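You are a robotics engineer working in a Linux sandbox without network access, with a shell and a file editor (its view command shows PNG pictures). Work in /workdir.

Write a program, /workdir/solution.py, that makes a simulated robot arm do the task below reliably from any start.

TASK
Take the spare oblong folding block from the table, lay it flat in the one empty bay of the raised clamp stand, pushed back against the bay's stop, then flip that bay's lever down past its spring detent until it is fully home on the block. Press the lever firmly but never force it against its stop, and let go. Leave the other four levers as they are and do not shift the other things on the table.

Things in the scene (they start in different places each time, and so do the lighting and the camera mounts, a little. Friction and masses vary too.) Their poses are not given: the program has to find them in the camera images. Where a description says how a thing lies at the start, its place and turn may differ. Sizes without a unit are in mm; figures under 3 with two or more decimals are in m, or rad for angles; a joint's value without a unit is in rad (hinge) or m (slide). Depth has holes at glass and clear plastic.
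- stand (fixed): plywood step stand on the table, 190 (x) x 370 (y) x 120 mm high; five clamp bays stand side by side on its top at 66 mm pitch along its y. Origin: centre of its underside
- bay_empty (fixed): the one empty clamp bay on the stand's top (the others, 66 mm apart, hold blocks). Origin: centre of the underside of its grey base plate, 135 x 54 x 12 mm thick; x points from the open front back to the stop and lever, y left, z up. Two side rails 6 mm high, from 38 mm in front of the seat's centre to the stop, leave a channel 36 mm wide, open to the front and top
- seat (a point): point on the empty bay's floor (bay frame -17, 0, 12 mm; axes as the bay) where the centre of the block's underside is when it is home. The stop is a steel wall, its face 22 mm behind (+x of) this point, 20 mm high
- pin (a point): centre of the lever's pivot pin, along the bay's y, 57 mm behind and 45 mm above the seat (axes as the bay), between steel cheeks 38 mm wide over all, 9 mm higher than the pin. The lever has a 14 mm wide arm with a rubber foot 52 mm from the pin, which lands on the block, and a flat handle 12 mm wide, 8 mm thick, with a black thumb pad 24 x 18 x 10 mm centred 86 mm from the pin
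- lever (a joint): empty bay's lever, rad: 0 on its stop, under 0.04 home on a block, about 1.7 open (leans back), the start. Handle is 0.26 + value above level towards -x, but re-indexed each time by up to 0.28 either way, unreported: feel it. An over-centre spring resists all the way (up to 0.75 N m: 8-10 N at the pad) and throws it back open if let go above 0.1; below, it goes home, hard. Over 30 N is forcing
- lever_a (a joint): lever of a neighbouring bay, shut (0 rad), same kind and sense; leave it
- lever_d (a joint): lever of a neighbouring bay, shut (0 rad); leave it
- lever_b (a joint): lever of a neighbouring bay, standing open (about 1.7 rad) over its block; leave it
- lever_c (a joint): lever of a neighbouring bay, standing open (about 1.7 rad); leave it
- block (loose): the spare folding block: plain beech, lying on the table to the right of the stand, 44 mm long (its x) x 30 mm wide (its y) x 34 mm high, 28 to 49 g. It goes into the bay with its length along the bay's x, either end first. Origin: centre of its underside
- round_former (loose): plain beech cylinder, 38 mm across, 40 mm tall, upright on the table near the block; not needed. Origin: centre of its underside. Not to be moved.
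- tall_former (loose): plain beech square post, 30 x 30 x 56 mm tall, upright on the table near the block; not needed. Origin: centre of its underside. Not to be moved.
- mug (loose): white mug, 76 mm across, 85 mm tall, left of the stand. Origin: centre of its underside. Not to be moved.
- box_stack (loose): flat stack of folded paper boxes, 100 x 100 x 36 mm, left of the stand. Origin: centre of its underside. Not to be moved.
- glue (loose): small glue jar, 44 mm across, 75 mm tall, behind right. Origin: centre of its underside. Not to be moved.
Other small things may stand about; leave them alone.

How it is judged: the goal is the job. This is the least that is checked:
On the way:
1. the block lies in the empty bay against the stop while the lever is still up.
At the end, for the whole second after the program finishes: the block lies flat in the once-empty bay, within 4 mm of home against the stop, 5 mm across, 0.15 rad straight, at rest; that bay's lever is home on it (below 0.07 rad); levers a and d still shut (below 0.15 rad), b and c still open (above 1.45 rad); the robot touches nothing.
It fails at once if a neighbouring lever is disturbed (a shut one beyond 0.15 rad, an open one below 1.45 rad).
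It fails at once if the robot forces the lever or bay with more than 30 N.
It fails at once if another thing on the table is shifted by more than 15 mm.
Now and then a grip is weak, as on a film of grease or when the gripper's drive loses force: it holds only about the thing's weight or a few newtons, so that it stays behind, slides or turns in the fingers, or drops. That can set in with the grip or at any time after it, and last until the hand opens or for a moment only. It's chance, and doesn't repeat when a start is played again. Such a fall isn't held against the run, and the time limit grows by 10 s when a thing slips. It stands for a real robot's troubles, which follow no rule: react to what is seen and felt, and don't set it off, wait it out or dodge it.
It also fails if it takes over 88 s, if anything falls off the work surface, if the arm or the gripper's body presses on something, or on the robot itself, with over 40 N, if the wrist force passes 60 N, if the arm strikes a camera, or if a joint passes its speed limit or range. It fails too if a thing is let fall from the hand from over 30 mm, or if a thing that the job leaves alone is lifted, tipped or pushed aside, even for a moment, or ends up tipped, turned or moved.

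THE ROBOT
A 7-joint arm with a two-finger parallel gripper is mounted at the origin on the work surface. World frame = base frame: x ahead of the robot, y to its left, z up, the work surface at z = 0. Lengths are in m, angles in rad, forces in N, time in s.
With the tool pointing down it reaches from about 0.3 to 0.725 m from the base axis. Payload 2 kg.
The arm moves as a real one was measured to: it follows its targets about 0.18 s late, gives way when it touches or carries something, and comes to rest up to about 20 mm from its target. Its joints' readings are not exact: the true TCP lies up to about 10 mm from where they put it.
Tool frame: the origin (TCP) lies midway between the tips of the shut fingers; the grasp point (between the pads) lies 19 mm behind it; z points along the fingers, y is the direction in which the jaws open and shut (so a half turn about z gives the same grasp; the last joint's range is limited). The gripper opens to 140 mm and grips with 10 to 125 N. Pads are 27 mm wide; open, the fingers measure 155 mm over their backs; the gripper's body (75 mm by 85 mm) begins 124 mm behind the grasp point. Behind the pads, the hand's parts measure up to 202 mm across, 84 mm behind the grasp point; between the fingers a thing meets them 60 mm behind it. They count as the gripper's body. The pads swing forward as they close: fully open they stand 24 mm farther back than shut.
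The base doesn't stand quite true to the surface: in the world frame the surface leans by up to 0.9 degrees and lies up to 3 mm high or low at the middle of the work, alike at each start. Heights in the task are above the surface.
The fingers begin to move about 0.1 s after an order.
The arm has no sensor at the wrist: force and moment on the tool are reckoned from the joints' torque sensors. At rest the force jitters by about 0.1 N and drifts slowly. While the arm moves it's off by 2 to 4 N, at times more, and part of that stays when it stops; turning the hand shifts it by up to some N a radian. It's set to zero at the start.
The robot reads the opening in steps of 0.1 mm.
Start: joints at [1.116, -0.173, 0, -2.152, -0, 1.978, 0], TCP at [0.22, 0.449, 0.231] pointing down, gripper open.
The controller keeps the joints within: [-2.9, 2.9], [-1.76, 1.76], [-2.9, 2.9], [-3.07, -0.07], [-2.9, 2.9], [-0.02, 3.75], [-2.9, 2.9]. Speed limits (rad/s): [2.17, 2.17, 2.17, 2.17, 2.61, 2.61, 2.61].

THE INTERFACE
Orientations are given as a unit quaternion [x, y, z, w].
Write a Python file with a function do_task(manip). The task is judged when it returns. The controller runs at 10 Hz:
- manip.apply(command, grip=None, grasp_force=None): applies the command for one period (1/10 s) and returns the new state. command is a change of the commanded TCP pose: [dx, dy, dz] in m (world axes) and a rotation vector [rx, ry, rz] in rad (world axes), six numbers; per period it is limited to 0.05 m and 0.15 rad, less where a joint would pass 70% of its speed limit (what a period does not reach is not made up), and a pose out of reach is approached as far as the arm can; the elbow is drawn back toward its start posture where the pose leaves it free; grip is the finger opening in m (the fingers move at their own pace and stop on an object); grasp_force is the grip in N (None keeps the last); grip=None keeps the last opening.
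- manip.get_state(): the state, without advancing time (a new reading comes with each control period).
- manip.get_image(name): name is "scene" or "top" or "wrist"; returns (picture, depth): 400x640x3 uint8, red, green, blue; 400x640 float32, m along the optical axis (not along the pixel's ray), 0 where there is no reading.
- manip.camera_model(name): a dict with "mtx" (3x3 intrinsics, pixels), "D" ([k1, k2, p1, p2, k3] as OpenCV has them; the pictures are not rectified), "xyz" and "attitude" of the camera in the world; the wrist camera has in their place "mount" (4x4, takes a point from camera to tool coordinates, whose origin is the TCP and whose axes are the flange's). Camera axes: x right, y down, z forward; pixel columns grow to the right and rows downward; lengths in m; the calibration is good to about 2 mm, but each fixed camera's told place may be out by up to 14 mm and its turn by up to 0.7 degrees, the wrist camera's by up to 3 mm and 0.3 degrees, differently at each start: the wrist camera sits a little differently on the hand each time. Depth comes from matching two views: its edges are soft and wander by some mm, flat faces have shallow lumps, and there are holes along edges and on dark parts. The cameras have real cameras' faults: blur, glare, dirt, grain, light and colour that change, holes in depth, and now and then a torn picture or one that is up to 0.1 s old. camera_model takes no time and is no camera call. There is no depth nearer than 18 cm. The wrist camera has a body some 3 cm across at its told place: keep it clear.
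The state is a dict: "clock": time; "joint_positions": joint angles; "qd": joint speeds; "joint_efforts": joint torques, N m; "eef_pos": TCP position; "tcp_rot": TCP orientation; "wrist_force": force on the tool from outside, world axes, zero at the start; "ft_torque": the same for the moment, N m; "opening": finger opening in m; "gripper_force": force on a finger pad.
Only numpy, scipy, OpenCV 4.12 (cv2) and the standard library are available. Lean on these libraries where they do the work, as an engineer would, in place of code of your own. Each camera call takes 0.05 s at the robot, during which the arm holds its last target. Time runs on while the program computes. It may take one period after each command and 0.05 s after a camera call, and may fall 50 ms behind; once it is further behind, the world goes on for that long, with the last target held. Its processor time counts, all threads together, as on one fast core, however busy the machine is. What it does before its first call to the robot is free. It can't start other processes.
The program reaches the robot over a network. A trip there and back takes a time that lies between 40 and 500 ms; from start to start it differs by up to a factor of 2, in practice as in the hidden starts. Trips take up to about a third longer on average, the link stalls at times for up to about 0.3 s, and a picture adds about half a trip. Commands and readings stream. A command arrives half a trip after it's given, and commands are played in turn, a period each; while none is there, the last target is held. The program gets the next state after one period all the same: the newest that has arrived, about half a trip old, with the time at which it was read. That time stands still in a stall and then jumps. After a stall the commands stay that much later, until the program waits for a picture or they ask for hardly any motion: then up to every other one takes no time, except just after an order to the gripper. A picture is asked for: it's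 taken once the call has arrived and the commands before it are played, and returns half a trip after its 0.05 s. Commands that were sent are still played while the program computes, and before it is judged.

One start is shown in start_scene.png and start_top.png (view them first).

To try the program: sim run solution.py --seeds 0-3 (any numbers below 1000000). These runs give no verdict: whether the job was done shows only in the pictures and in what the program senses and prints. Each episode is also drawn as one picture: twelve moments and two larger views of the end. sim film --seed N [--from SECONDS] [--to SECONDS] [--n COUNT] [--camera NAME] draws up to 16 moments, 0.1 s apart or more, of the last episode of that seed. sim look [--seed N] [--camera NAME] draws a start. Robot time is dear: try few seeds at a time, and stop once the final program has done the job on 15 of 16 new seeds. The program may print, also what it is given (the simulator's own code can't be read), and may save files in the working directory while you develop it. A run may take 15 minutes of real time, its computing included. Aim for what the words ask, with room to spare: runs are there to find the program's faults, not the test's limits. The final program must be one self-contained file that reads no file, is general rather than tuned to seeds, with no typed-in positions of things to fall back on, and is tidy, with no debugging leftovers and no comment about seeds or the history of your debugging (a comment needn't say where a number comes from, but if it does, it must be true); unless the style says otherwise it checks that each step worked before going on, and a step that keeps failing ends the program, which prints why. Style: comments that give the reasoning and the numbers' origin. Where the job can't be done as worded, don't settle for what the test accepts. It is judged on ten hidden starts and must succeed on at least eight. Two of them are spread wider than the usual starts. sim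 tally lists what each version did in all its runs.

View /workdir/start_scene.png

View /workdir/start_top.png

```bash
cd /workdir; ls -la; sim --help; sim run --help; sim film --help; sim look --help; nproc; python3 -V
```

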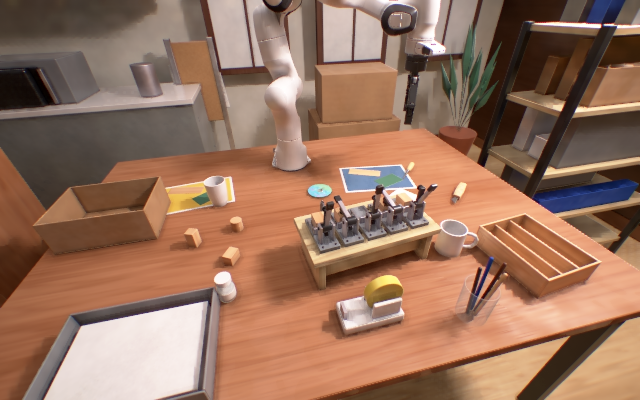

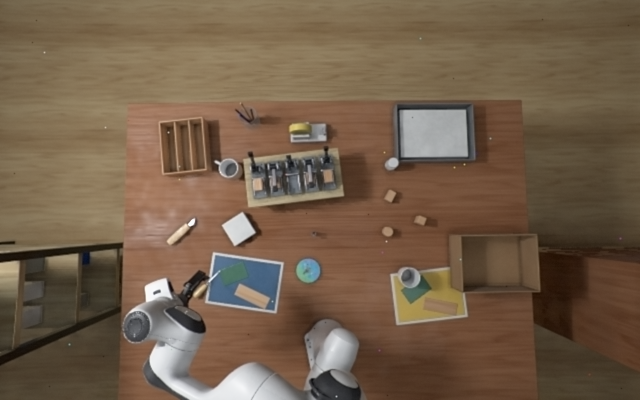

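```text
total 580
drwxr-xr-x  3 agent agent   4096 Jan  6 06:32 .
drwxr-xr-x 23 root  root    4096 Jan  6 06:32 ..
drwxr-xr-x  2 agent agent   4096 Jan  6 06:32 pics
-rw-r--r--  1 agent agent 313765 Jan  1  1970 start_scene.png
-rw-r--r--  1 agent agent 264579 Jan  1  1970 start_top.png
usage: sim [-h] {run,look,film,tally} ...

positional arguments:
  {run,look,film,tally}

options:
  -h, --help            show this help message and exit
usage: sim run [-h] [--seeds SEEDS] [--film] program

positional arguments:
  program

options:
  -h, --help     show this help message and exit
  --seeds SEEDS
  --film
usage: sim film [-h] [--seed SEED] [--from START] [--to STOP] [--n N]
                [--camera CAMERA]

options:
  -h, --help       show this help message and exit
  --seed SEED
  --from START
  --to STOP
  --n N
  --camera CAMERA
usage: sim look [-h] [--seed SEED] [--camera CAMERA]

options:
  -h, --help       show this help message and exit
  --seed SEED
  --camera CAMERA
4
Python 3.13.15
```

```bash
cd /workdir; mkdir -p d; cat > ex0.py <<'E'
import numpy as np, pickle, time
def do_task(m):
    out={}
    s=m.get_state(); print(s)
    for n in ("scene","top","wrist"):
        out[n]=(m.get_image(n),m.camera_model(n),m.get_state()); print(n,m.camera_model(n), m.get_state()['clock'])
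    for i in range(5):
        print(m.apply([0]*6)['clock'])
    pickle.dump(out,open('d/ex0_%d.pkl'%int(time.time()*1000),'wb'))
E
sim run ex0.py --seeds 0-3; ls d pics; python3 -c "import matplotlib; print(1)"; python3 -c "import cv2,scipy; print(cv2.__version__,scipy.__version__)"
```

```text
seed 0: ran (2.24 s)
  peaks (forces smoothed over 0.04 s; joint_speed as a share of its limit): {'wrist_N': 0.04, 'joint_speed': 0.0}
  printed:
    {'clock': 0.0, 'joint_positions': array([ 1.11599815e+00, -1.68313373e-01,  3.32084373e-06, -2.15106876e+00,
           -1.83871419e-07,  1.97850330e+00,  3.07385403e-06]), 'qd': array([-0.0023745 , -0.00152422, -0.00189716, -0.00075283,  0.00096106,
            0.00407904,  0.00054972]), 'joint_efforts': array([ -0.12379474, -26.79431827,  -0.31300613,  24.17268703,
             0.64108223,   2.62197002,  -0.07332307]), 'eef_pos': array([0.21955677, 0.44900708, 0.22896016]), 'tcp_rot': array([ 0.84831429,  0.52948876, -0.00180336,  0.00112603]), 'wrist_force': array([0., 0., 0.]), 'ft_torque': array([-0.00362188, -0.00234277, -0.00544788]), 'gripper_force': 0.0, 'opening': 0.13996499999999998}
    scene {'mtx': array([[280.59259259,   0.        , 319.5       ],
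           [  0.        , 280.59259259, 199.5       ],
           [  0.        ,   0.        ,   1.        ]]), 'D': array([ 0.003 , -0.0001,  0.    ,  0.    ,  0.    ]), 'xyz': array([ 1.20195688, -0.12758847,  0.66804807]), 'attitude': array([ 0.69319254,  0.57359636, -0.26730533, -0.34499155])} 0.1083
    top {'mtx': array([[352.73333333,   0.        , 319.5       ],
           [  0.        , 352.73333333, 199.5       ],
           [  0.        ,   0.        ,   1.        ]]), 'D': array([-0.05,  0.06,  0.  ,  0.  ,  0.  ]), 'xyz': array([ 0.44770349, -0.00920834,  1.44008308]), 'attitude': array([-0.7017209 ,  0.71132861, -0.02287499,  0.03280432])} 0.2417
    wrist {'mtx': array([[359.67777778,   0.        , 319.5       ],
           [  0.        , 360.96666667, 199.5       ],
           [  0.        ,   0.        ,   1.        ]]), 'D': array([-0.06029,  0.06   ,  0.     ,  0.     ,  0.     ]), 'mount': array([[-1.12083806e-03,  9.73025580e-01,  2.30694527e-01,
            -7.72051434e-02],
           [-9.99998545e-01, -1.38721400e-03,  9.92473775e-04,
            -8.29969521e-03],
           [ 1.28572505e-03, -2.30693079e-01,  9.73025719e-01,
            -2.22788190e-01],
           [ 0.00000000e+00,  0.00000000e+00,  0.00000000e+00,
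             1.00000000e+00]])} 0.3833
    0.4833
    0.5833
    0.6833
    0.7833
    0.875
seed 1: ran (2.24 s)
  peaks (forces smoothed over 0.04 s; joint_speed as a share of its limit): {'wrist_N': 0.04, 'joint_speed': 0.0}
  printed:
    {'clock': 0.0, 'joint_positions': array([ 1.11600009e+00, -1.68311591e-01,  6.08931155e-07, -2.15107070e+00,
            3.65453188e-07,  1.97850845e+00, -7.69782927e-07]), 'qd': array([-0.00202014, -0.00062426,  0.00272622,  0.00134358,  0.00126525,
            0.00223961,  0.00124399]), 'joint_efforts': array([ -0.12062763, -26.77075198,  -0.30167695,  24.20074007,
             0.66207479,   2.63102113,  -0.07369206]), 'eef_pos': array([0.21955726, 0.44900772, 0.22895881]), 'tcp_rot': array([ 0.84831352,  0.52948999, -0.00180301,  0.00112524]), 'wrist_force': array([0., 0., 0.]), 'ft_torque': array([ 0.00537603, -0.0123001 ,  0.00363911]), 'gripper_force': 0.0, 'opening': 0.13996499999999998}
    scene {'mtx': array([[280.59259259,   0.        , 319.5       ],
           [  0.        , 280.59259259, 199.5       ],
           [  0.        ,   0.        ,   1.        ]]), 'D': array([ 0.003 , -0.0001,  0.    ,  0.    ,  0.    ]), 'xyz': array([ 1.20872345, -0.14823024,  0.62326073]), 'attitude': array([ 0.69779104,  0.55671809, -0.26972537, -0.36111059])} 0.1083
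    top {'mtx': array([[352.73333333,   0.        , 319.5       ],
           [  0.        , 352.73333333, 199.5       ],
           [  0.        ,   0.        ,   1.        ]]), 'D': array([-0.05,  0.06,  0.  ,  0.  ,  0.  ]), 'xyz': array([0.41937851, 0.0038263 , 1.4555809 ]), 'attitude': array([-0.69889179,  0.71382883, -0.0229546 ,  0.03836343])} 0.25
    wrist {'mtx': array([[359.67777778,   0.        , 319.5       ],
           [  0.        , 360.96666667, 199.5       ],
           [  0.        ,   0.        ,   1.        ]]), 'D': array([-0.06029,  0.06   ,  0.     ,  0.     ,  0.     ]), 'mount': array([[-1.12083806e-03,  9.73025580e-01,  2.30694527e-01,
            -7.72054171e-02],
           [-9.99998545e-01, -1.38721400e-03,  9.92473775e-04,
            -8.29645258e-03],
           [ 1.28572505e-03, -2.30693079e-01,  9.73025719e-01,
            -2.22791535e-01],
           [ 0.00000000e+00,  0.00000000e+00,  0.00000000e+00,
             1.00000000e+00]])} 0.3833
    0.4833
    0.5833
    0.675
    0.7833
    0.8833
seed 2: ran (2.48 s)
  peaks (forces smoothed over 0.04 s; joint_speed as a share of its limit): {'wrist_N': 0.04, 'joint_speed': 0.0}
  printed:
    {'clock': 0.0, 'joint_positions': array([ 1.11600271e+00, -1.68311524e-01,  1.85961693e-06, -2.15106894e+00,
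           -1.75022112e-06,  1.97851001e+00,  5.26174258e-07]), 'qd': array([ 0.00155944,  0.00034262,  0.00156203, -0.0025195 ,  0.0009661 ,
            0.00100312,  0.0004949 ]), 'joint_efforts': array([ -0.12421989, -26.79238317,  -0.33689865,  24.17242998,
             0.64753847,   2.62356943,  -0.09881375]), 'eef_pos': array([0.21955667, 0.44900945, 0.22895974]), 'tcp_rot': array([ 0.84831263,  0.52949143, -0.00180106,  0.0011253 ]), 'wrist_force': array([0., 0., 0.]), 'ft_torque': array([ 0.00135393,  0.00706356, -0.00384708]), 'gripper_force': 0.0, 'opening': 0.13996499999999998}
    scene {'mtx': array([[280.59259259,   0.        , 319.5       ],
           [  0.        , 280.59259259, 199.5       ],
           [  0.        ,   0.        ,   1.        ]]), 'D': array([ 0.003 , -0.0001,  0.    ,  0.    ,  0.    ]), 'xyz': array([ 1.21815636, -0.11324295,  0.64522158]), 'attitude': array([ 0.69086241,  0.57437201, -0.27975598, -0.3384413 ])} 0.15
    top {'mtx': array([[352.73333333,   0.        , 319.5       ],
           [  0.        , 352.73333333, 199.5       ],
           [  0.        ,   0.        ,   1.        ]]), 'D': array([-0.05,  0.06,  0.  ,  0.  ,  0.  ]), 'xyz': array([0.43762137, 0.01622801, 1.47163454]), 'attitude': array([ 0.71033182, -0.70251631,  0.0324211 , -0.02912762])} 0.3583
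    wrist {'mtx': array([[359.67777778,   0.        , 319.5       ],
           [  0.        , 360.96666667, 199.5       ],
           [  0.        ,   0.        ,   1.        ]]), 'D': array([-0.06029,  0.06   ,  0.     ,  0.     ,  0.     ]), 'mount': array([[-1.12083806e-03,  9.73025580e-01,  2.30694527e-01,
            -7.71997930e-02],
           [-9.99998545e-01, -1.38721400e-03,  9.92473775e-04,
            -8.29256690e-03],
           [ 1.28572505e-03, -2.30693079e-01,  9.73025719e-01,
            -2.22795203e-01],
           [ 0.00000000e+00,  0.00000000e+00,  0.00000000e+00,
             1.00000000e+00]])} 0.5667
    0.6667
    0.7667
    0.8667
    0.9667
    1.0667
seed 3: ran (2.25 s)
  peaks (forces smoothed over 0.04 s; joint_speed as a share of its limit): {'wrist_N': 0.04, 'joint_speed': 0.0}
  printed:
    {'clock': 0.0, 'joint_positions': array([ 1.11600082e+00, -1.68311874e-01, -8.26344559e-08, -2.15106916e+00,
            2.98267373e-06,  1.97850742e+00,  1.13936086e-06]), 'qd': array([ 0.0002945 ,  0.00082089, -0.00036844, -0.00195528, -0.00020794,
           -0.0010743 ,  0.00017888]), 'joint_efforts': array([ -0.10029395, -26.78231954,  -0.32459494,  24.15090799,
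             0.64692579,   2.6372479 ,  -0.06877367]), 'eef_pos': array([0.2195567 , 0.44900836, 0.22895958]), 'tcp_rot': array([ 0.84831429,  0.52948876, -0.00180334,  0.00112397]), 'wrist_force': array([0., 0., 0.]), 'ft_torque': array([-0.00357798, -0.00497404, -0.00760617]), 'gripper_force': 0.0, 'opening': 0.13996499999999998}
    scene {'mtx': array([[280.59259259,   0.        , 319.5       ],
           [  0.        , 280.59259259, 199.5       ],
           [  0.        ,   0.        ,   1.        ]]), 'D': array([ 0.003 , -0.0001,  0.    ,  0.    ,  0.    ]), 'xyz': array([ 1.2205757 , -0.12830521,  0.64776928]), 'attitude': array([ 0.69457941,  0.57160416, -0.27421254, -0.34005236])} 0.1167
    top {'mtx': array([[352.73333333,   0.        , 319.5       ],
           [  0.        , 352.73333333, 199.5       ],
           [  0.        ,   0.        ,   1.        ]]), 'D': array([-0.05,  0.06,  0.  ,  0.  ,  0.  ]), 'xyz': array([4.50778925e-01, 7.75369456e-04, 1.46842592e+00]), 'attitude': array([ 0.71493614, -0.69853013,  0.01380862, -0.02704256])} 0.25
    wrist {'mtx': array([[359.67777778,   0.        , 319.5       ],
           [  0.        , 360.96666667, 199.5       ],
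           [  0.        ,   0.        ,   1.        ]]), 'D': array([-0.06029,  0.06   ,  0.     ,  0.     ,  0.     ]), 'mount': array([[-1.12083806e-03,  9.73025580e-01,  2.30694527e-01,
            -7.72041330e-02],
           [-9.99998545e-01, -1.38721400e-03,  9.92473775e-04,
            -8.29764086e-03],
           [ 1.28572505e-03, -2.30693079e-01,  9.73025719e-01,
            -2.22790232e-01],
           [ 0.00000000e+00,  0.00000000e+00,  0.00000000e+00,
             1.00000000e+00]])} 0.3917
    0.4917
    0.5917
    0.6917
    0.7917
    0.8833
seed 0 drawn, picture: /workdir/pics/film_4_0.png
seed 1 drawn, picture: /workdir/pics/film_4_1.png
seed 2 drawn, picture: /workdir/pics/film_4_2.png
seed 3 drawn, picture: /workdir/pics/film_4_3.png
4 run
d:
ex0_1799217156298.pkl
ex0_1799217156485.pkl
ex0_1799217156717.pkl
ex0_1799217156742.pkl

pics:
film_4_0.png
film_4_1.png
film_4_2.png
film_4_3.png
4.12.0 1.16.1
Traceback (most recent call last):
  File "<string>", line 1, in <module>
    import matplotlib; print(1)
    ^^^^^^^^^^^^^^^^^
ModuleNotFoundError: No module named 'matplotlib'
```

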